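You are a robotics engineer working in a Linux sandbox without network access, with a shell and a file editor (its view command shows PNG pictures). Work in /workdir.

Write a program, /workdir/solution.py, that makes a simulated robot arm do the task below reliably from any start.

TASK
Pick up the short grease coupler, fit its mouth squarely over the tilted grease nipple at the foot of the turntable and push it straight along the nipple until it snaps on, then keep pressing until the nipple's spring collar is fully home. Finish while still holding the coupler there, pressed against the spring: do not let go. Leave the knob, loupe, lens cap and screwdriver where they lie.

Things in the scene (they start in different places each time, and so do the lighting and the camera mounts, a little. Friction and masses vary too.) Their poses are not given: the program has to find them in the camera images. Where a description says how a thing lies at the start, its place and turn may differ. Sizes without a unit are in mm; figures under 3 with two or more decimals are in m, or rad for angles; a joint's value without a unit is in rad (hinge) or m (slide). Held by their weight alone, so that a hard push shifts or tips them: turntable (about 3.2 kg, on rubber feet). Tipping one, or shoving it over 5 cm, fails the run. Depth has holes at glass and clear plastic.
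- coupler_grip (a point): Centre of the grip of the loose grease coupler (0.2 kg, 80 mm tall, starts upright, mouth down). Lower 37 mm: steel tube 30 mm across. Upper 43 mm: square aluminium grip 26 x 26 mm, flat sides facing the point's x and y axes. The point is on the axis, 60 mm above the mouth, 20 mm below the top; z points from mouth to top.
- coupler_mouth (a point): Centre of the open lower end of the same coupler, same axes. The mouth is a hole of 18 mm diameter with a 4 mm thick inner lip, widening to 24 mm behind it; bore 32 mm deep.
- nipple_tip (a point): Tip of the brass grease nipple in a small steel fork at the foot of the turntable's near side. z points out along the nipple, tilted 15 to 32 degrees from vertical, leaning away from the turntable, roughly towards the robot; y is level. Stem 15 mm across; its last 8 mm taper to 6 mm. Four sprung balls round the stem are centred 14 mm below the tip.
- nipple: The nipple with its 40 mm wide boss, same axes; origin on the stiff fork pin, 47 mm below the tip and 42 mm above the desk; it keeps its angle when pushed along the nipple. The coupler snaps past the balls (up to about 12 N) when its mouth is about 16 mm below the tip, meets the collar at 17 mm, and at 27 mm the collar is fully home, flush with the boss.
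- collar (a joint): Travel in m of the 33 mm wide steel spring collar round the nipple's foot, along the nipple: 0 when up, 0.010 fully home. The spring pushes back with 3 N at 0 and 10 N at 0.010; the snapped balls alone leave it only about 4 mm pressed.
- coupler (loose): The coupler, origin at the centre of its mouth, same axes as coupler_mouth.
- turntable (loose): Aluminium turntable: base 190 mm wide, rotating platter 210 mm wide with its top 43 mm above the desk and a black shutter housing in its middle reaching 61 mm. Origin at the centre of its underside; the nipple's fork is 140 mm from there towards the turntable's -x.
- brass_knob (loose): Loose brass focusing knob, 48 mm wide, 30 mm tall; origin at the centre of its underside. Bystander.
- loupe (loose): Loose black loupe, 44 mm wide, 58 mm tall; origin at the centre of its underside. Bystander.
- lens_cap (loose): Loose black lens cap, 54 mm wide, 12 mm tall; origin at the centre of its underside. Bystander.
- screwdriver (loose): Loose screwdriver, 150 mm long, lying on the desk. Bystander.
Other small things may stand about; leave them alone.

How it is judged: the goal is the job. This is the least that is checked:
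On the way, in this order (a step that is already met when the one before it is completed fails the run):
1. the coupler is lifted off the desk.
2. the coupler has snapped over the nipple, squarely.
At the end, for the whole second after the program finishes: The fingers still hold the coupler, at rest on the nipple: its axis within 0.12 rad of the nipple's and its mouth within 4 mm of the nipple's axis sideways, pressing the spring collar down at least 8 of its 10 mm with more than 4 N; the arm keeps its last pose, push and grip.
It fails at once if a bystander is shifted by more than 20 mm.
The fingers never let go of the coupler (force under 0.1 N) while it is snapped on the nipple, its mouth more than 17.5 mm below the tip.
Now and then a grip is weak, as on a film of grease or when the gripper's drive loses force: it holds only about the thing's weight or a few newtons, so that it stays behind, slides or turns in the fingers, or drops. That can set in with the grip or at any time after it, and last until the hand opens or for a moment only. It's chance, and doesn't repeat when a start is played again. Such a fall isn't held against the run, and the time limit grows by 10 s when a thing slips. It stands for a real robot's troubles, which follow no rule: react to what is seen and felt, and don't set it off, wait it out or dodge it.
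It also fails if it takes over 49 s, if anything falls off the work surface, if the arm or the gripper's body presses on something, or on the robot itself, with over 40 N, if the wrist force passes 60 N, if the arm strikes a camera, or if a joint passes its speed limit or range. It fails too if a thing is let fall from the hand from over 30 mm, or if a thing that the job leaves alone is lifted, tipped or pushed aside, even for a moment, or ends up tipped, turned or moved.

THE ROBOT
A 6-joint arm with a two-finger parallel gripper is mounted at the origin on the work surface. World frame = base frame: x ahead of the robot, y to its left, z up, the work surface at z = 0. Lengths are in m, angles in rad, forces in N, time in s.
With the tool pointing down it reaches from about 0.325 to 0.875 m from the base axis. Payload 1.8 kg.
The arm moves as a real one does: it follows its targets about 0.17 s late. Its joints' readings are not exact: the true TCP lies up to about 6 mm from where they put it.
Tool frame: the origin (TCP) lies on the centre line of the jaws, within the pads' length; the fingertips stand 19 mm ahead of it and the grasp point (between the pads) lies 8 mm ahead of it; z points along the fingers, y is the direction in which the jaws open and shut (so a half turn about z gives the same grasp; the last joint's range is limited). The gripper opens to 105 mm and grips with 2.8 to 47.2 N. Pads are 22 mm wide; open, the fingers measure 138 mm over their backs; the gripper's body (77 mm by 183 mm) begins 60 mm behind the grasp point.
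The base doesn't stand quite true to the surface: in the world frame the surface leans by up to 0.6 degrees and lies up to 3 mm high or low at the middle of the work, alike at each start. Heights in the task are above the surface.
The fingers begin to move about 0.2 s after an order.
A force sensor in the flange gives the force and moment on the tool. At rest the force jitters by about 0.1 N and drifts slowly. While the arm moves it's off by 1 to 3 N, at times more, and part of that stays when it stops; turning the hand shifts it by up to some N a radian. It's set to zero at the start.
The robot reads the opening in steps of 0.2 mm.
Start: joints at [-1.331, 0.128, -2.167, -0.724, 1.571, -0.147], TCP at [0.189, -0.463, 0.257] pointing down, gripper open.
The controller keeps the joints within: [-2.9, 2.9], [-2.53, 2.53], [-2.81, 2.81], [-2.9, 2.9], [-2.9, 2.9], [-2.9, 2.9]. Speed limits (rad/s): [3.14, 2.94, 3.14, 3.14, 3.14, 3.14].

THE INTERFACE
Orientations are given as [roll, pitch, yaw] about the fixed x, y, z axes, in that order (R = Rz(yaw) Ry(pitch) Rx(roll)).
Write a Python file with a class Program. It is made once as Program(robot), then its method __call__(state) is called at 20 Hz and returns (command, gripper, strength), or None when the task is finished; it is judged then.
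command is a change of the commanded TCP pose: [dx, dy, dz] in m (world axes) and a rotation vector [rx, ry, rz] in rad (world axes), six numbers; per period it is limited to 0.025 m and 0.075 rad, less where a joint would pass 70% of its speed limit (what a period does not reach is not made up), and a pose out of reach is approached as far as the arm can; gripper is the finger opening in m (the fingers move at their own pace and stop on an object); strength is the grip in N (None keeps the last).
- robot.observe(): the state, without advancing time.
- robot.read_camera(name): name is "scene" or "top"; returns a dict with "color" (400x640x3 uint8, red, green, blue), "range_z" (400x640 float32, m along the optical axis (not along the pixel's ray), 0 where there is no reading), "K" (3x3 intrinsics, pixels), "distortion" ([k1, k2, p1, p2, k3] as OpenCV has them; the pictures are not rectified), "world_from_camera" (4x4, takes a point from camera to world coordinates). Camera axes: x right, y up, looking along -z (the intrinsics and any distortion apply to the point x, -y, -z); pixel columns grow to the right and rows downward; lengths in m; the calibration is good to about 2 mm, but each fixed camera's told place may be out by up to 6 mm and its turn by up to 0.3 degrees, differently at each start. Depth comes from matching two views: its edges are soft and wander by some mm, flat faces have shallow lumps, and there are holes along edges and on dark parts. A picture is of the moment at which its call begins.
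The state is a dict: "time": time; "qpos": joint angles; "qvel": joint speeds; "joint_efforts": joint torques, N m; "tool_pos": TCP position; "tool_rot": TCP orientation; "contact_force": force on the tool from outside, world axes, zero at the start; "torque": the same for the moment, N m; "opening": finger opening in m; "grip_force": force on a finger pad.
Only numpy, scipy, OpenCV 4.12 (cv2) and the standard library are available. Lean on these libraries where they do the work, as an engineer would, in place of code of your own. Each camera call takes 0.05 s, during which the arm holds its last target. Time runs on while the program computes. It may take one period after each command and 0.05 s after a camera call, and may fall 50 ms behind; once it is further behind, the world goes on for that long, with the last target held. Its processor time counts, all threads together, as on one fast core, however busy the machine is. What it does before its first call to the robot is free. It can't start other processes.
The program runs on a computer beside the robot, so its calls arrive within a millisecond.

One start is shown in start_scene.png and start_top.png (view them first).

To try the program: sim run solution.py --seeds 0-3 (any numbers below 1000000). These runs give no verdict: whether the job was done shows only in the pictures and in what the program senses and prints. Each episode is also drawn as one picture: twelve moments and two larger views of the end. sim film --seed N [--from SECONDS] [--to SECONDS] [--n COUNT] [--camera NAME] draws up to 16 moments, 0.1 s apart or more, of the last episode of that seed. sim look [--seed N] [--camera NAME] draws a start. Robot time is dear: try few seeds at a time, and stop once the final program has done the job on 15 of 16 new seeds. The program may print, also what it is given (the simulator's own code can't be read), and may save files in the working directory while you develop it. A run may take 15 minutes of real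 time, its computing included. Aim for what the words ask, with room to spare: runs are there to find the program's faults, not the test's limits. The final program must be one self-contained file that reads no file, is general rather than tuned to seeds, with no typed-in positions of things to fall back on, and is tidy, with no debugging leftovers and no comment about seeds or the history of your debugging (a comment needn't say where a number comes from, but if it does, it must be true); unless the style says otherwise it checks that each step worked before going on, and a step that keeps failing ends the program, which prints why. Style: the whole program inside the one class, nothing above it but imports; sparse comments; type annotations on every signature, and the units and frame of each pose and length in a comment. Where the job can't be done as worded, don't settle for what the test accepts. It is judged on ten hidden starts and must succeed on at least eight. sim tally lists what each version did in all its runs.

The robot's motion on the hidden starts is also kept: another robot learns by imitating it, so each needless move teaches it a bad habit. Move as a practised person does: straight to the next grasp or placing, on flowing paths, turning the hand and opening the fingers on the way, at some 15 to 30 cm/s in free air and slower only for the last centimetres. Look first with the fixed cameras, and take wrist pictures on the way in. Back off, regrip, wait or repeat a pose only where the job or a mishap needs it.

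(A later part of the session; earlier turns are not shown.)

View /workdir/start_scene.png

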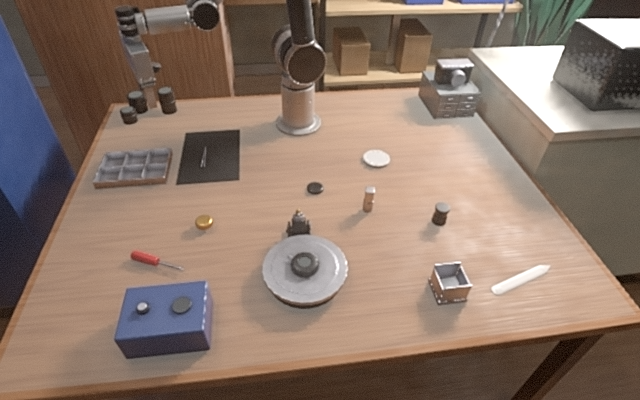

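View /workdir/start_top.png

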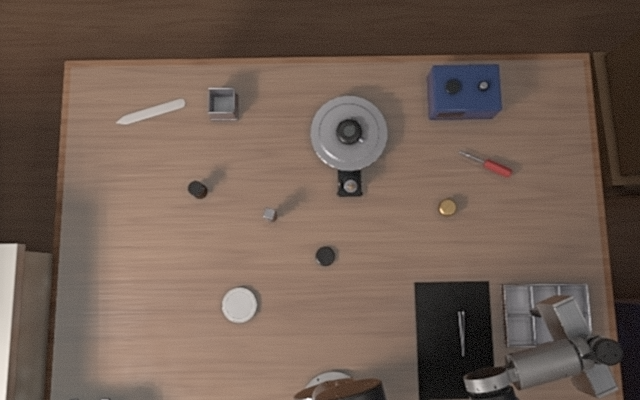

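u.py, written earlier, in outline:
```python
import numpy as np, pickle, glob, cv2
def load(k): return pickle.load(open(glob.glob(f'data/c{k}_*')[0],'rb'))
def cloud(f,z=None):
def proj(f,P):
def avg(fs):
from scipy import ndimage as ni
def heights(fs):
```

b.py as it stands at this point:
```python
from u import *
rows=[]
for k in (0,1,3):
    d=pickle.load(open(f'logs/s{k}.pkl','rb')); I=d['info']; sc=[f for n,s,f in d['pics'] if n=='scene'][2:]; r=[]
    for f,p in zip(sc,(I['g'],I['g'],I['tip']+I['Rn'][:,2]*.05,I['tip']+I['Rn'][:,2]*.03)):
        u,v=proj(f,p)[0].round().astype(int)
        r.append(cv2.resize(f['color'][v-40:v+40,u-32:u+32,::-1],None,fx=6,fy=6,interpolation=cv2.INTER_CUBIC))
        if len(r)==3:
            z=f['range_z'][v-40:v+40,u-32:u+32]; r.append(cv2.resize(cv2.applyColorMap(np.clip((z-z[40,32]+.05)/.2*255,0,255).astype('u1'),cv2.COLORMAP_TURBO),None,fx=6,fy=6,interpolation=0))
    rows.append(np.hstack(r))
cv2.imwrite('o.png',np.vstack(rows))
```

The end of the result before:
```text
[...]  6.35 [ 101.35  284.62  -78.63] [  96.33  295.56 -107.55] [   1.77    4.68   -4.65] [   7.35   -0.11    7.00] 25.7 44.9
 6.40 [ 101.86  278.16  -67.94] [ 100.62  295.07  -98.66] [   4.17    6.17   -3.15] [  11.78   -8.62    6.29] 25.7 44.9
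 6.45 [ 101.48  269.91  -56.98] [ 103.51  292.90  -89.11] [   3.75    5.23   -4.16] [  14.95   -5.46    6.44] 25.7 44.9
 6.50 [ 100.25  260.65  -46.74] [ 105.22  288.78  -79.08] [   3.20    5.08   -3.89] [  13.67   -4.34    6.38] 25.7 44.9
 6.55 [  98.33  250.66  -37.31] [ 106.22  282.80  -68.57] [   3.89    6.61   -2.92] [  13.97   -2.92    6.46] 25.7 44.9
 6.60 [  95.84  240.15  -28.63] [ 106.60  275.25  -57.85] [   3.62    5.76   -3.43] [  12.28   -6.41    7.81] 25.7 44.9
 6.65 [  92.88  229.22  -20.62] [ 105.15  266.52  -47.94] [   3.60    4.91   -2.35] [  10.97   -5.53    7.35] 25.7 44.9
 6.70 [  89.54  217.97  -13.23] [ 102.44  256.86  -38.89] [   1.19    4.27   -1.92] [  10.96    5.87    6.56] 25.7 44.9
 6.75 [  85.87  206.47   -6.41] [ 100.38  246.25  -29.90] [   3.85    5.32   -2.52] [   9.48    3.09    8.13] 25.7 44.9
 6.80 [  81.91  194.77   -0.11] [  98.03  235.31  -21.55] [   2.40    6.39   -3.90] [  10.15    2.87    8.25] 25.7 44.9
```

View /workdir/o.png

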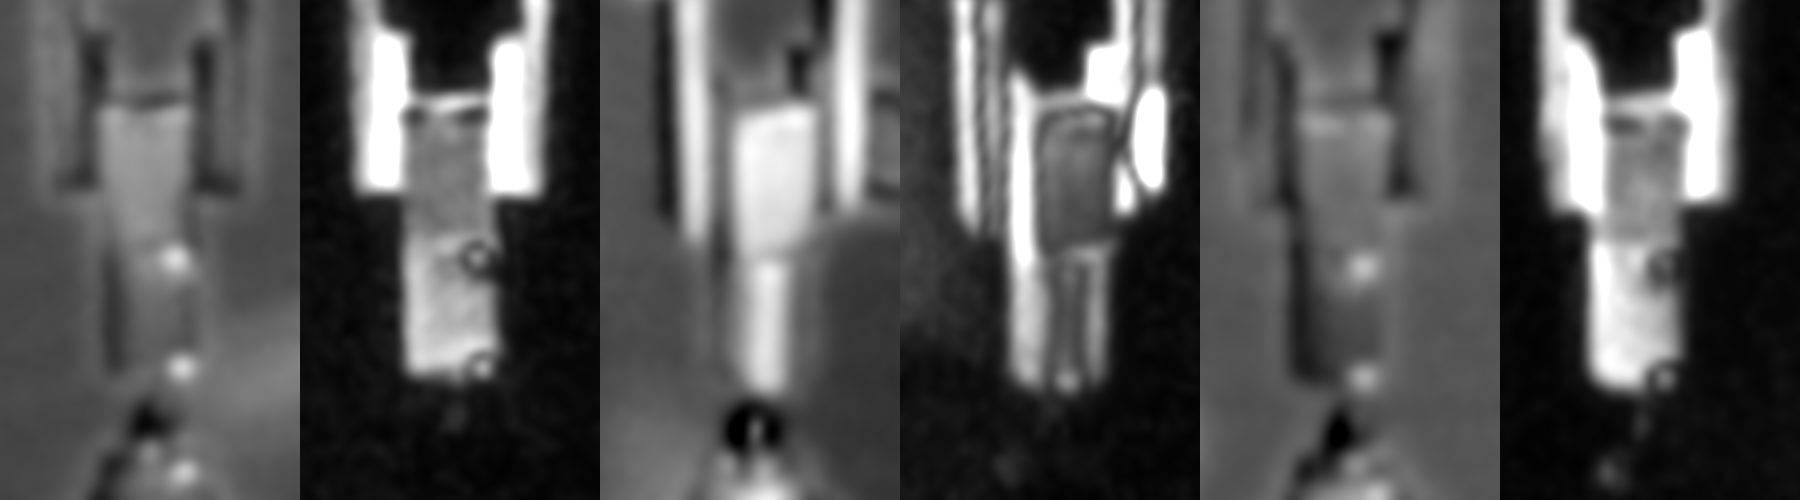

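```bash
cd /workdir; cat > solution.py <<'E'
from collections.abc import Callable, Generator, Sequence
from typing import Any

import cv2
import numpy as np
from scipy import ndimage
from scipy.interpolate import BPoly
from scipy.optimize import least_squares
from scipy.spatial import cKDTree
from scipy.spatial.transform import Rotation


class Program:
    """Picks up the grease coupler, snaps it on the nipple and keeps it pressed home.

    Units are m, rad, N and s. Poses are in the world frame unless a comment names another.
    The nipple frame has z out along the nipple, y level and x towards the turntable.
    """

    class Failure(Exception):
        """A step that cannot be completed."""

    PERIOD = 0.05
    UP = np.array([0.0, 0.0, 1.0])
    DOWN = Rotation.from_euler("x", np.pi)  # tool in the frame of a squarely held coupler
    GREYNESS = np.float32([-0.7, 0.0, 1.0])  # RGB weights that set metal off against wood

    # Coupler: m, lengths along its axis from the mouth.
    LENGTH, TUBE_RADIUS, GRIP_WIDTH, GRASP_AT = 0.080, 0.015, 0.026, 0.058
    # Turntable: m, radii from its centre and heights above the desk.
    PLATTER_RADIUS, GROOVE_RADIUS, PLATTER_HEIGHT = 0.105, 0.0815, 0.043
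    PIN_RADIUS, PIN_HEIGHT = 0.140, 0.042
    # Nipple: m along its axis from the pin; the collar's radius; the mouth's gap before the push.
    COLLAR_AT, TIP_AT, COLLAR_RADIUS, STANDOFF = 0.030, 0.047, 0.0165, 0.016
    # Hand: m along tool z (TCP to grasp point, force sensor to TCP) and between the pads.
    PAD_AHEAD, SENSOR_BEHIND, OPEN = 0.008, 0.175, 0.066
    STRENGTH, HOME_FORCE, MAX_PUSH = 46.0, 16.0, 26.0  # N

    def __init__(self, robot: Any) -> None:
        self.robot = robot
        self.state: dict = {}
        self.opening = 0.105
        self.pos, self.rot = np.zeros(3), self.DOWN  # commanded TCP pose
        self.tip, self.nipple = np.zeros(3), Rotation.identity()  # nipple frame
        self.mouth_in_hand, self.turn_in_hand = np.zeros(3), self.DOWN  # coupler, tool frame
        self.rays: dict[str, np.ndarray] = {}  # per pixel, at unit depth
        self.desks: dict[str, np.ndarray] = {}  # z = a x + b y + c as each camera has it
        self.first: dict[str, dict] = {}
        self.shift = np.zeros(3)  # top camera's positions + shift = world = scene camera's - shift
        angles = np.linspace(0, 2 * np.pi, 60, endpoint=False)
        self.ring = np.c_[np.cos(angles), np.sin(angles), np.zeros_like(angles)]
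        self.job = self.run()

    def __call__(self, state: dict) -> tuple | None:
        self.state = state
        try:
            return next(self.job, None)
        except self.Failure as reason:
            print(f"Giving up: {reason}.")
            return None

    # The job

    def run(self) -> Generator:
        self.pos, self.rot = self.tool_pose()
        base, turn = self.survey()  # the coupler's mouth and axes
        for _ in range(4):
            if (yield from self.pick(base, turn)):
                yield from self.carry()
                if self.holding() and self.inspect() and (yield from self.couple()):
                    print("The coupler is on the nipple and pressed home.")
                    return
            if self.holding():
                print("The coupler has shifted in the fingers: gripping it afresh.")
                yield from self.set_down()
            else:
                print("The coupler is not in the fingers.")
                if self.still_stands(base):
                    continue
            base, turn = yield from self.find_again()
        raise self.Failure("the coupler could not be brought on to the nipple in four tries")

    def pick(self, base: np.ndarray, turn: Rotation) -> Generator:
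        self.plan_grasp(self.DOWN)
        pos, rot = self.tool_for(base, turn)
        self.opening = self.OPEN
        rise = self.UP * np.clip(np.linalg.norm(pos - self.pos), 0.06, 0.13)
        yield from self.move([pos + rise, pos + 0.75 * rise, pos], rot)
        return (yield from self.grip())

    def grip(self) -> Generator:
        """Closes on the square grip, once more if the pads press too weakly."""
        for may_repeat in (True, False):
            self.opening = 0.0
            steady = 0
            for _ in range(30):
                before = self.state["opening"]
                yield self.step(self.pos, self.rot)
                stopped = abs(self.state["opening"] - before) < 0.0003
                steady = steady + 1 if stopped and before < 0.04 else 0
                if steady == 2:
                    break
            if self.state["grip_force"] > 0.8 * self.STRENGTH or not self.holding():
                break
            if may_repeat:
                print("The grip is weak: closing again.")
                yield from self.release()
        if abs(self.state["opening"] - self.GRIP_WIDTH) < 0.002:
            return True
        yield from self.release()
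        return False

    def release(self) -> Generator:
        self.opening = self.OPEN
        for _ in range(30):
            yield self.step(self.pos, self.rot)
            if self.state["opening"] > self.OPEN - 0.012:
                return
        raise self.Failure("the fingers do not open")

    def carry(self) -> Generator:
        axis = self.nipple.apply(self.UP)
        pos, rot = self.tool_for(self.tip + self.STANDOFF * axis, self.nipple)
        path = [self.pos + 0.08 * self.UP, self.pos + 0.15 * self.UP, pos + 0.05 * axis, pos]
        yield from self.move(path, rot, (0.15, 0.92), self.holding)
        for _ in range(3):
            yield self.step(self.pos, self.rot)

    def couple(self) -> Generator:
        """Pushes the coupler on, feeling for the hole if its lip lands on the tip."""
        aim = np.zeros(3)  # mouth, nipple frame
        for _ in range(4):
            outcome, contact = yield from self.push(aim[:2])
            if outcome == "home":
                return True
            mouth = self.mouth_at_nipple(self.state["tool_pos"])
            aim = mouth + np.r_[0.006 * contact / max(np.linalg.norm(contact), 1e-6), 0.008]
            if outcome != "missed" or np.linalg.norm(aim[:2]) > 0.013:
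                break
            print("The lip met the nipple's tip: moving over.")
            pos, _ = self.tool_for(self.tip + self.nipple.apply(aim), self.nipple)
            yield from self.move([self.pos + self.nipple.apply(0.012 * self.UP), pos], self.rot)
            for _ in range(4):
                yield self.step(self.pos, self.rot)
        back = max(self.STANDOFF - self.mouth_at_nipple(self.pos)[2], 0.01)
        yield from self.move([self.pos + self.nipple.apply(back * self.UP)], self.rot)
        return False

    def push(self, aim: np.ndarray) -> Generator:
        """Advances along the nipple, giving way sideways. All in the nipple frame.

        Returns the outcome and the point of contact (x, y) from the centre of the mouth.
        """
        aim = aim.copy()
        target = self.mouth_at_nipple(self.pos)
        free, loads, heights = [self.wrench()], [], []
        for _ in range(200):
            mouth = self.mouth_at_nipple(self.state["tool_pos"])
            loads.append(self.wrench() - np.mean(free[-10:], axis=0))
            heights.append(mouth[2])
            side, axial = loads[-1][:2], loads[-1][2]
            if mouth[2] > 0.002 and (len(free) < 3 or np.linalg.norm(loads[-1][:3]) < 1.2):
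                free.append(self.wrench())
            if not self.holding():
                break

            # The same stall means a miss at the tip, a jam on the stem and success at the boss.
            if mouth[2] > -0.004:
                outcome, limit, patience = "missed", 7.0, 7
            elif mouth[2] > -0.021:
                outcome, limit, patience = "jammed", self.MAX_PUSH, 20
            else:
                outcome, limit, patience = "home", self.HOME_FORCE, 8
            recent = np.array(loads[-patience:])
            if recent[:, 2].min() > limit - 2.0 and np.ptp(heights[-patience:]) < 0.0006:
                fx, fy, fz, mx, my, _ = recent.mean(axis=0)
                lever = self.SENSOR_BEHIND + self.mouth_in_hand[2]
                return outcome, np.array([-my - lever * fx, mx - lever * fy]) / fz
            if mouth[2] < -0.055:
                raise self.Failure("the coupler keeps sliding up between the fingers")

            side = side * max(0.0, 1 - 0.8 / max(np.linalg.norm(side), 1e-6))
            if axial < limit - 3.0 or outcome == "jammed":
                aim += 5e-5 * side
                if mouth[2] < 0:
                    aim = np.clip(aim, mouth[:2] - 0.003, mouth[:2] + 0.003)
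                target[:2] += np.clip(aim + 1.2e-4 * side - target[:2], -0.0012, 0.0012)
            if axial < limit - 1.0:
                target[2] -= self.PERIOD * np.interp(target[2], [0.0, 0.008], [0.012, 0.025])
            elif axial > self.MAX_PUSH + 8.0:
                target[2] += 0.0002
            yield self.step(*self.tool_for(self.tip + self.nipple.apply(target), self.nipple))
        return "jammed", np.zeros(2)

    # Recovery

    def set_down(self, turn: Rotation | None = None) -> Generator:
        """Stands the held coupler on a free patch of desk, feeling for the surface."""
        if turn is None:
            turn = Rotation.from_euler("z", self.nipple.as_euler("xyz")[2])
        pos, rot = self.tool_for(self.free_spot() + 0.018 * self.UP, turn)
        level = max(self.pos[2], pos[2] + 0.11)
        over = np.r_[pos[:2], level]
        yield from self.move([np.r_[self.pos[:2], level]] * 2 + [over, over, pos], rot, (0.15, 0.8))
        for _ in range(4):
            yield self.step(self.pos - 0.0005 * self.UP, rot)
        unloaded = self.state["contact_force"][2]
        for _ in range(50):
            yield self.step(self.pos - 0.0008 * self.UP, rot)
            if self.state["contact_force"][2] - unloaded > 2.5:
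                break
        else:
            raise self.Failure("the desk was not felt under the coupler")
        yield from self.release()

    def find_again(self) -> Generator:
        """Returns the coupler's upright pose, after standing it up if it has fallen over."""
        for _ in range(3):
            yield from self.clear_view()
            top = self.look("top", 3)
            points, height = self.moved_thing(top)
            if height > 0.055:
                return self.fit_coupler(top, points.mean(axis=0))
            print("The coupler lies on its side: standing it up.")
            yield from self.stand_up(*self.fit_fallen(top, points))
        raise self.Failure("the coupler does not stay upright")

    def clear_view(self) -> Generator:
        """Swings the arm about its base, away from the nipple, to uncover the desk below."""
        self.opening = self.OPEN
        bearing = self.bearing(self.pos)
        bearing += 0.6 if bearing > self.bearing(self.tip) else -0.6
        turn = Rotation.from_euler("z", bearing)
        out = self.pos - self.rot.apply(self.UP) * np.clip(0.2 - self.pos[2], 0.02, 0.1)
        path = [out, np.r_[out[:2], 0.24], turn.apply([0.45, 0.0, 0.22])]
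        yield from self.move(path, turn * self.DOWN, (0.2, 1.0))

    def stand_up(self, centre: np.ndarray, along: np.ndarray) -> Generator:
        """Takes the lying coupler aslant; `along` is its likely direction from mouth to top."""
        for axis in (along, -along):
            lying = Rotation.from_euler("yz", [np.pi / 2, self.bearing(axis)])
            outward = np.cos(self.bearing(axis) - self.bearing(centre)) > 0
            slant = Rotation.from_euler("zy", [0.0 if outward else np.pi, -0.9])
            self.plan_grasp(slant * self.DOWN)
            self.mouth_in_hand -= self.turn_in_hand.apply([-0.007, 0, 0])  # pads clear the desk
            pos, rot = self.tool_for(centre - axis * self.LENGTH / 2, lying)
            yield from self.move([pos + 0.16 * self.UP, pos + 0.12 * self.UP, pos], rot, (0.15, 0.75))
            if (yield from self.grip()):
                # The hand leans square to the arm's reach, where the wrist has most room.
                side = np.sign(np.sin(self.bearing(axis) - self.bearing(centre)))
                yield from self.set_down(Rotation.from_euler("z", self.bearing(centre) + side * np.pi / 2))
                return

    # Seeing

    def look(self, name: str, count: int) -> dict:
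        """Averages frames and adds each pixel's position and its height above the desk."""
        frames = [self.robot.read_camera(name) for _ in range(count)]
        view = dict(frames[0])
        camera = view["world_from_camera"]
        depth = np.stack([frame["range_z"] for frame in frames])
        depth = depth.sum(axis=0) / np.maximum((depth > 0).sum(axis=0), 1)
        if name not in self.rays:
            pixels = np.mgrid[:depth.shape[1], :depth.shape[0]].T.reshape(-1, 1, 2)
            x, y = cv2.undistortPoints(np.float32(pixels), view["K"], view["distortion"])[:, 0].T
            rays = np.c_[x, -y, -np.ones_like(x)] @ camera[:3, :3].T
            self.rays[name] = rays.reshape(*depth.shape, 3)
        points = self.rays[name] * depth[..., None] + camera[:3, 3]
        x, y, z = np.moveaxis(points, 2, 0)
        valid = (depth > 0) & (x > 0.2) & (x * x + y * y < 0.95**2)
        if name not in self.desks:
            low = points[valid & (abs(z) < 0.025)][::11]
            terms, keep = np.c_[low[:, :2], np.ones(len(low))], slice(None)
            for tolerance in (0.008, 0.005, 0.005, 0.005):
                self.desks[name] = np.linalg.lstsq(terms[keep], low[keep, 2], rcond=None)[0]
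                keep = abs(terms @ self.desks[name] - low[:, 2]) < tolerance
        a, b, c = view["desk"] = self.desks[name]
        view["points"] = points
        view["height"] = cv2.GaussianBlur((z - a * x - b * y - c) * valid, (3, 3), 0)
        view["color"] = np.mean([frame["color"] for frame in frames], axis=0, dtype=np.float32)
        return view

    def survey(self) -> tuple[np.ndarray, Rotation]:
        """Finds the nipple and returns the coupler's pose.

        Both come from the top camera, so that most of its mounting error cancels between them.
        """
        top, scene = self.look("top", 3), self.look("scene", 2)
        self.first = {"top": top, "scene": scene}
        centre = self.fit_turntable(top)
        self.shift = (self.fit_turntable(scene) - centre) / 2
        # Slim, tall things: their distance from the turntable, position and height.
        posts = [(np.linalg.norm((points.mean(axis=0) - centre)[:2]), points.mean(axis=0), height)
                 for points, height in self.blobs(top, top["height"] > 0.05)
                 if 25 < len(points) < 280 and 0.06 < height < 0.1]
        forks = [self.fit_nipple(top, centre, at) for gap, at, _ in posts if 0.125 < gap < 0.175]
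        loose = [at for gap, at, height in posts if gap >= 0.175 and height > 0.066]
        if not forks or not loose:
            raise self.Failure(f"the {'coupler' if forks else 'nipple'} is not in sight")
        _, self.tip, self.nipple = max(forks, key=lambda fork: fork[0])
        base, turn = self.fit_coupler(top, max(loose, key=lambda at: self.coupler_likeness(top, at)))
        top["height"][np.linalg.norm((top["points"] + self.shift - base)[..., :2], axis=2) < 0.035] = 0
        return base, turn

    def coupler_likeness(self, top: dict, at: np.ndarray) -> float:
        """High for a thing of the coupler's height with bare desk close around it."""
        height = self.sample(top, top["height"], at + 0.004 * self.ring).mean()
        around = np.percentile(self.sample(top, top["height"], at + 0.036 * self.ring), 80)
        return -abs(height - self.LENGTH) - max(around, 0.0)

    def fit_turntable(self, view: dict) -> np.ndarray:
        def circle(p: np.ndarray) -> tuple:  # centre x, y and radius
            return self.on_desk(view, p, self.PLATTER_HEIGHT) + p[2] * self.ring, self.ring

        def misfit(points: np.ndarray) -> float:
            spread = np.sqrt(np.linalg.eigvalsh(np.cov(points[:, :2].T)))
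            return abs(spread - self.PLATTER_RADIUS / 2).max()

        level = np.uint8(abs(view["height"] - self.PLATTER_HEIGHT) < 0.01)
        level = cv2.morphologyEx(level, cv2.MORPH_OPEN, np.ones((5, 5), np.uint8))
        disc = min((points for points, _ in self.blobs(view, level)), key=misfit, default=None)
        if disc is None or misfit(disc) > 0.015:
            raise self.Failure("the turntable is not in sight")
        guess = [*disc.mean(axis=0)[:2], self.PLATTER_RADIUS]
        rim, _ = self.fit_outline(view, view["color"] @ self.GREYNESS, circle, guess, (0.016, 0.005))
        groove, _ = self.fit_outline(view, view["color"][..., 1], circle,
                                     [*rim[:2], self.GROOVE_RADIUS], (0.004, 0.003), dark_line=True)
        return self.on_desk(view, groove, 0.0)

    def fit_nipple(self, top: dict, centre: np.ndarray, near: np.ndarray) -> tuple:
        """Returns contrast, tip and axes; the collar's place beyond the pin gives the tilt."""
        def frame(p: np.ndarray) -> tuple:  # heading, tilt and collar radius
            foot = centre - Rotation.from_euler("z", p[0]).apply([self.PIN_RADIUS, 0, 0])
            return self.on_desk(top, foot, self.PIN_HEIGHT), Rotation.from_euler("yz", [-p[1], p[0]])

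        def collar(p: np.ndarray) -> tuple:
            pin, turn = frame(p)
            return pin + turn.apply(self.COLLAR_AT * self.UP + p[2] * self.ring), turn.apply(self.ring)

        tilts = np.radians([15, 32])
        guess = [self.bearing(centre - near), tilts.mean(), self.COLLAR_RADIUS]
        p, contrast = self.fit_outline(top, top["color"][..., 1], collar, guess, (0.007, 0.004, 0.003))
        pin, turn = frame([p[0], np.clip(p[1], *tilts)])
        return contrast, pin + turn.apply(self.TIP_AT * self.UP) + self.shift, turn

    def fit_coupler(self, top: dict, near: np.ndarray) -> tuple[np.ndarray, Rotation]:
        """Pose of the upright coupler from its square top, with the yaw nearest the nipple's."""
        def square(p: np.ndarray) -> tuple:  # centre x, y and yaw
            normals = Rotation.from_euler("z", p[2]).apply(sides)
            edges = normals * 0.48 * self.GRIP_WIDTH + np.cross(self.UP, normals) * spacing
            return self.on_desk(top, p, self.LENGTH) + edges, normals

        sides = np.repeat(self.ring[::15], 7, axis=0)
        spacing = np.tile(np.linspace(-0.009, 0.009, 7), 4)[:, None]
        grey = top["color"] @ self.GREYNESS
        fits = [self.fit_outline(top, grey, square, [*near[:2], yaw], (0.008, 0.004, 0.003))
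                for yaw in (-0.5, 0.0, 0.5)]
        p, _ = max(fits, key=lambda fit: fit[1])
        heading = self.nipple.as_euler("xyz")[2]
        yaw = heading + (p[2] - heading + np.pi / 4) % (np.pi / 2) - np.pi / 4
        return self.on_desk(top, p, 0.0) + self.shift, Rotation.from_euler("z", yaw)

    def fit_fallen(self, top: dict, points: np.ndarray) -> tuple[np.ndarray, np.ndarray]:
        """Centre and axis of the lying coupler; its flat grip is the more evenly lit half."""
        def box(p: np.ndarray) -> tuple:  # centre x, y and yaw
            turn = Rotation.from_euler("z", p[2])
            return self.on_desk(top, p, self.TUBE_RADIUS) + turn.apply(edges), turn.apply(normals)

        half = np.array([[x, 0.014, 0] for x in np.linspace(-0.033, 0.033, 12)]
                        + [[self.LENGTH / 2, y, 0] for y in np.linspace(-0.008, 0.008, 5)])
        outward = np.array([[0.0, 1, 0]] * 12 + [[1.0, 0, 0]] * 5)
        edges, normals = np.r_[half, -half], np.r_[outward, -outward]
        longest = np.linalg.eigh(np.cov(points[:, :2].T))[1][:, 1]
        guess = [*points.mean(axis=0)[:2], self.bearing(longest)]
        change = np.linalg.norm(top["color"] - self.first["top"]["color"], axis=2)
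        p, _ = self.fit_outline(top, change, box, guess, (0.006, 0.004))
        turn = Rotation.from_euler("z", p[2])
        patch = np.array([[[x, y, 0] for y in np.linspace(-0.009, 0.009, 7)]
                          for x in np.linspace(0.008, 0.032, 6)]) @ turn.as_matrix().T
        upper = self.on_desk(top, p, self.GRIP_WIDTH)
        end = min((1, -1), key=lambda sign: np.median(
            self.sample(top, top["color"][..., 2], upper + sign * patch).std(axis=1)))
        return self.on_desk(top, p, self.TUBE_RADIUS) + self.shift, turn.apply([end, 0, 0])

    def inspect(self) -> bool:
        """Corrects the held coupler's place from the scene camera; False if it has slipped."""
        self.state = self.robot.observe()
        view, before = self.look("scene", 1), self.first["scene"]
        pos, rot = self.tool_pose()
        mouth = pos + rot.apply(self.mouth_in_hand) + self.shift
        axes = (rot * self.turn_in_hand).as_matrix()
        grasp = mouth + self.GRASP_AT * axes[:, 2]
        sight = view["world_from_camera"][:3, 3] - mouth
        across = np.cross(axes[:, 2], sight)
        across /= np.linalg.norm(across)

        # Depth: the tube's near side tells how far it has swung about the pads.
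        fresh = (view["range_z"] > 0) & (before["range_z"] - view["range_z"] > 0.03)
        x, y, z = ((view["points"][fresh] - grasp) @ axes).T
        reach = np.hypot(x, z)
        tube = (abs(y) < 0.02) & (z < -0.015) & (reach > 0.028) & (reach < 0.048)
        if tube.sum() < 10:
            return False
        swing = np.percentile(np.arctan2(x, -z)[tube] - np.arcsin(0.011 / reach[tube]), 75)
        swung = abs(swing) > 0.22
        turn = Rotation.from_euler("y", -swing if swung else 0.0)
        axis = axes @ turn.apply(self.UP)

        # Colour: the tube's outline against the first picture gives its place in the image.
        def outline(p: np.ndarray) -> tuple:  # offset across and along the axis
            return grasp + edges + p[0] * across + (p[1] - self.GRASP_AT) * axis, normals

        radius = 0.93 * self.TUBE_RADIUS
        wall = np.outer(np.linspace(0.005, 0.032, 8), axis)
        arc = np.linspace(-0.7, 0.7, 8)
        rim = np.outer(np.sin(arc), across) + np.outer(np.cos(arc), np.cross(across, axis))
        edges = np.r_[wall + radius * across, wall - radius * across, radius * rim]
        normals = np.repeat([across, -across, -axis], 8, axis=0)
        change = np.minimum(np.linalg.norm(view["color"] - before["color"], axis=2), 70)
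        grid = np.mgrid[-0.012:0.0121:0.002, -0.03:0.0121:0.002].reshape(2, -1).T
        trials = np.array([outline(p)[0] for p in grid])
        contrast = (self.sample(view, change, trials - 0.002 * normals)
                    - self.sample(view, change, trials + 0.002 * normals)).sum(axis=1)
        (offset, slide), _ = self.fit_outline(view, change, outline, grid[contrast.argmax()], (0.003,))

        seen = grasp + offset * across + (slide - self.GRASP_AT) * axis
        self.mouth_in_hand += rot.inv().apply(seen - mouth)
        self.turn_in_hand = self.turn_in_hand * turn
        print("inspect", round(swing, 3), round(offset * 1e3, 1), round(slide * 1e3, 1))  # DEV
        return not swung and slide > -0.008

    def still_stands(self, base: np.ndarray) -> bool:
        view = self.look("scene", 1)
        tall = (view["height"] > 0.06) & (view["height"] < 0.088)
        offsets = (view["points"][tall] - self.shift - base)[:, :2]
        offsets = offsets[np.linalg.norm(offsets, axis=1) < 0.03]
        return len(offsets) > 40 and np.linalg.norm(offsets.mean(axis=0)) < 0.012

    def moved_thing(self, top: dict) -> tuple[np.ndarray, float]:
        """Points and height of the largest low thing that stands where nothing else stood."""
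        before = self.first["top"]
        arm = ndimage.maximum_filter((top["height"] > 0.11) | (before["height"] > 0.11), 13)
        risen = (top["height"] - before["height"] > 0.014) & (before["range_z"] > 0) & ~arm
        things = [thing for thing in self.blobs(top, risen) if 80 < len(thing[0]) < 700]
        if not things:
            raise self.Failure("the coupler is no longer in sight")
        points, height = max(things, key=lambda thing: len(thing[0]))
        return points[points[:, 2] > points[:, 2].max() - 0.028], height

    def free_spot(self) -> np.ndarray:
        """The point of the desk nearest the hand that has room around it."""
        top = self.first["top"]
        points, height = top["points"][::3, ::3], top["height"][::3, ::3]
        radius = np.linalg.norm(points[..., :2], axis=2)
        spots = points[(abs(points[..., 2]) < 0.02) & (radius > 0.45) & (radius < 0.65)]
        room, _ = cKDTree(points[(height > 0.009) & (height < 0.12)][:, :2]).query(spots[:, :2])
        cost = np.linalg.norm((spots - self.pos)[:, :2], axis=1) + 10 * np.maximum(0.11 - room, 0)
        return self.on_desk(top, spots[cost.argmin()], 0.0) + self.shift

    def fit_outline(self, view: dict, image: np.ndarray, outline: Callable, guess: Sequence[float],
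                    reaches: Sequence[float], dark_line: bool = False) -> tuple[np.ndarray, float]:
        """Fits outline(p) -> (points, outward normals) to the edge of a bright shape.

        Each pass seeks the edge within its reach (m). Returns p and the edge's contrast.
        """
        p = np.array(guess, dtype=float)
        for reach in reaches:
            points, normals = outline(p)
            steps = np.linspace(-reach, reach, 33)
            profiles = self.sample(view, image, points[:, None] + normals[:, None] * steps[:, None])
            response = -np.gradient(profiles, axis=1)
            if dark_line:
                response = -np.gradient(response, axis=1)
            found = points + normals * steps[response.argmax(axis=1), None]
            peaks = response.max(axis=1)
            weights = np.clip(peaks / max(np.median(peaks), 1e-6), 0, 1) / 0.0005
            p = p + least_squares(
                lambda change: weights * ((outline(p + change)[0] - found) * normals).sum(axis=1),
                np.zeros_like(p), loss="cauchy", x_scale=0.01, ftol=1e-4).x
        return p, float(response[:, len(steps) // 2].mean())

    @staticmethod
    def sample(view: dict, image: np.ndarray, points: np.ndarray) -> np.ndarray:
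        camera = view["world_from_camera"]
        local = (points.reshape(-1, 3) - camera[:3, 3]) @ camera[:3, :3] * [1, -1, -1]
        pixels = cv2.projectPoints(local, np.zeros(3), np.zeros(3), view["K"], view["distortion"])[0]
        values = ndimage.map_coordinates(image, pixels[:, 0].T[::-1], order=3, prefilter=False)
        return values.reshape(points.shape[:-1])

    @staticmethod
    def blobs(view: dict, mask: np.ndarray) -> list[tuple[np.ndarray, float]]:
        """Points and greatest height of each connected part of the mask."""
        labels, _ = ndimage.label(mask)
        parts = [(box, labels[box] == i) for i, box in enumerate(ndimage.find_objects(labels), 1)]
        return [(view["points"][box][part], view["height"][box][part].max()) for box, part in parts]

    @staticmethod
    def on_desk(view: dict, xy: Sequence[float], height: float) -> np.ndarray:
        a, b, c = view["desk"]
        return np.array([xy[0] - a * height, xy[1] - b * height, a * xy[0] + b * xy[1] + c + height])

    @staticmethod
    def bearing(vector: np.ndarray) -> float:
        return float(np.arctan2(vector[1], vector[0]))

    # Feeling and moving

    def holding(self) -> bool:
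        return 0.02 < self.state["opening"] < 0.04

    def wrench(self) -> np.ndarray:
        """Force (N) and moment (N m) at the flange, in the nipple's axes."""
        return self.nipple.inv().apply([self.state["contact_force"], self.state["torque"]]).ravel()

    def tool_pose(self) -> tuple[np.ndarray, Rotation]:
        return np.array(self.state["tool_pos"]), Rotation.from_euler("xyz", self.state["tool_rot"])

    def plan_grasp(self, tool_in_coupler: Rotation) -> None:
        self.turn_in_hand = tool_in_coupler.inv()
        self.mouth_in_hand = self.PAD_AHEAD * self.UP - self.turn_in_hand.apply(self.GRASP_AT * self.UP)

    def tool_for(self, mouth: np.ndarray, turn: Rotation) -> tuple[np.ndarray, Rotation]:
        """The TCP pose that gives the held coupler this pose."""
        rot = turn * self.turn_in_hand.inv()
        return mouth - rot.apply(self.mouth_in_hand), rot

    def mouth_at_nipple(self, tcp: np.ndarray) -> np.ndarray:
        return self.nipple.inv().apply(tcp + self.rot.apply(self.mouth_in_hand) - self.tip)

    def move(self, controls: Sequence[np.ndarray], rot: Rotation, turning: tuple = (0.0, 0.85),
             go_on: Callable[[], bool] | None = None) -> Generator:
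        """Takes the TCP along a Bezier curve, turning over the given share of its length.

        Brakes on the way once go_on() is False.
        """
        path = BPoly(np.array([self.pos, *controls])[:, None], [0, 1])(np.linspace(0, 1, 200))
        legs = np.maximum(np.linalg.norm(np.diff(path, axis=0), axis=1), 1e-9)
        gone = np.r_[0, np.cumsum(legs)]
        start, rotvec = self.rot, (rot * self.rot.inv()).as_rotvec()
        turned = (1 - np.cos(np.interp(gone / gone[-1], turning, [0, np.pi]))) / 2
        speed = np.minimum(0.28, np.sqrt(2 * np.minimum(0.6 * gone, 0.3 * (gone[-1] - gone))))
        durations = np.maximum(2 * legs / (speed[1:] + speed[:-1]),
                               np.diff(turned) * np.linalg.norm(rotvec) / 1.2)
        times = np.r_[0, np.cumsum(durations)]
        now, pace = 0.0, 1.0
        while now < times[-1] and pace > 0.1:
            if pace < 1 or (go_on is not None and not go_on()):
                pace -= 0.2
            now += pace * self.PERIOD
            pos = np.array([np.interp(now, times, column) for column in path.T])
            yield self.step(pos, Rotation.from_rotvec(rotvec * np.interp(now, times, turned)) * start)

    def step(self, pos: np.ndarray, rot: Rotation) -> tuple:
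        command = np.r_[pos - self.pos, (rot * self.rot.inv()).as_rotvec()]
        self.pos, self.rot = pos, rot
        return command, self.opening, self.STRENGTH
E
cat > logger.txt <<'E'

import pickle as _pk
_Base=Program
class _R:
    def __init__(s,r): s.r=r; s.pics=[]
    def observe(s): return s.r.observe()
    def read_camera(s,n):
        st=s.r.observe(); f=s.r.read_camera(n); s.pics.append((n,st,dict(f))); return f
class Program(_Base):
    def __init__(s,r):
        s._r=_R(r); s._log=[]; s._end=None; s._f0=np.zeros(6); super().__init__(s._r)
    def push(s,aim):
        s._f0=s.wrench(); r=yield from super().push(aim); print('push',round(s.state['time'],2),r[0],(r[1]*1e3).round(1),'mouth',(s.mouth_at_nipple(s.state['tool_pos'])*1e3).round(1)); return r
    #INJECT
    def __call__(s,st):
        s.state=st
        out=super().__call__(st) if s._end is None else None
        if out is not None and hasattr(s,'tamper'): out=s.tamper(out)
        s._log.append((st,out))
        if out is None:
            s._end=(s._end or [])+[s.wrench()-s._f0]
            if len(s._end)<22: return np.zeros(6),s.opening,s.STRENGTH
            E=np.array(s._end); g=[(round(x['time'],2),round(x['grip_force'])) for (x,o),(y,_) in zip(s._log,s._log[1:]) if .02<x['opening']<.031 and x['grip_force']<40 and y['grip_force']<40]
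            print('nip',s.tip.round(3),s.nipple.as_euler('xyz',True).round(1)[1:],'endF',E[0,:3].round(1),E[-1,:3].round(1),'min',E[:,2].min().round(1),'weak',g[:1],g[-1:],'qmax',np.abs([x['qpos'] for x,_ in s._log]).max(0).round(2))
            _pk.dump(dict(log=s._log,pics=s._r.pics,info=dict(tip=s.tip,Rn=s.nipple.as_matrix(),sh=s.shift,mh=s.mouth_in_hand)),open('logs/TAG.pkl','wb'))
        return out
E
cat > go.sh <<'E'
#!/bin/bash
f=$1; shift; mkdir -p logs
for s in "$@"; do (cat $f; sed -e "s/TAG/s$s/" -e "/#INJECT/r ${INJ:-/dev/null}" logger.txt) > dev.py; sim run dev.py --seeds $s | grep -v -e '^1 run' -e printed: | sed 's/(forces smoothed.*limit)//'; done
E
cat > off.py <<'E'
from u import *; from solution import Program; import time
class Fake:
    def __init__(s,d): s.d=d
    def read_camera(s,n): return s.d[n].pop(0)
    def observe(s): return s.st
for k in range(6):
    d=load(k)
    for _ in range(2):
        p=Program(Fake(d)); t=time.time(); b,tu=p.survey(); print(k,b,tu.as_euler('xyz',True)[2].round(1),p.tip,p.nipple.as_euler('xyz',True),round(time.time()-t,2))
for k in (0,1,3):
    d=pickle.load(open(f'logs/s{k}.pkl','rb')); sc=[(s,f) for n,s,f in d['pics'] if n=='scene']
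    F=Fake(dict(top=[f for n,s,f in d['pics'] if n=='top'],scene=[sc[i][1] for i in (0,1,4)])); F.st=sc[4][0]
    p=Program(F); p.GRASP_AT=.06; p.survey(); p.plan_grasp(p.DOWN); t=time.time(); print(p.inspect(),time.time()-t)
E
python3 off.py
```

```text
0 [ 0.5408 -0.2722  0.004 ] -28.2 [0.5965 0.1275 0.0857] [  0.     -28.5213 -25.2095] 0.14
0 [ 0.541  -0.2722  0.004 ] -28.0 [0.5968 0.1274 0.0859] [  0.     -27.8763 -25.2304] 0.15
1 [ 0.566   0.2753 -0.0055] 3.9 [ 0.587  -0.038   0.0801] [  0.     -21.4316  23.309 ] 0.15
1 [ 0.5659  0.2753 -0.0057] 4.5 [ 0.5866 -0.038   0.0799] [ -0.     -22.0533  23.2459] 0.14
2 [ 0.5234 -0.1859  0.0033] -11.9 [0.5569 0.0325 0.0871] [  0.     -24.2051 -20.9803] 0.14
2 [ 0.5234 -0.1858  0.0034] -12.3 [0.5569 0.0325 0.0872] [  0.     -24.1813 -21.0412] 0.14
3 [0.5429 0.4444 0.0001] -34.9 [0.4946 0.0249 0.0909] [ -0.     -16.278    4.1246] 0.14
3 [0.5432 0.4447 0.0001] -34.5 [0.4952 0.0251 0.091 ] [  0.     -15.8269   4.0767] 0.15
4 [ 0.5089 -0.3141  0.0072] -24.9 [0.6132 0.1033 0.09  ] [  0.     -23.2155 -21.9618] 0.14
4 [ 0.509  -0.3142  0.0073] -24.4 [0.6132 0.1032 0.0899] [  0.     -23.3104 -21.9475] 0.14
5 [0.4729 0.2257 0.0057] 29.0 [0.5662 0.151  0.0932] [  0.     -15.226  -11.1861] 0.15
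5 [0.4728 0.2258 0.0057] 29.9 [0.5662 0.1511 0.0932] [  0.     -15.036  -11.2008] 0.14
inspect 0.075 -0.2 -0.1
True 0.015737056732177734
inspect -0.096 1.9 -0.8
True 0.014801502227783203
inspect 0.036 -5.2 -0.7
True 0.015297412872314453
```

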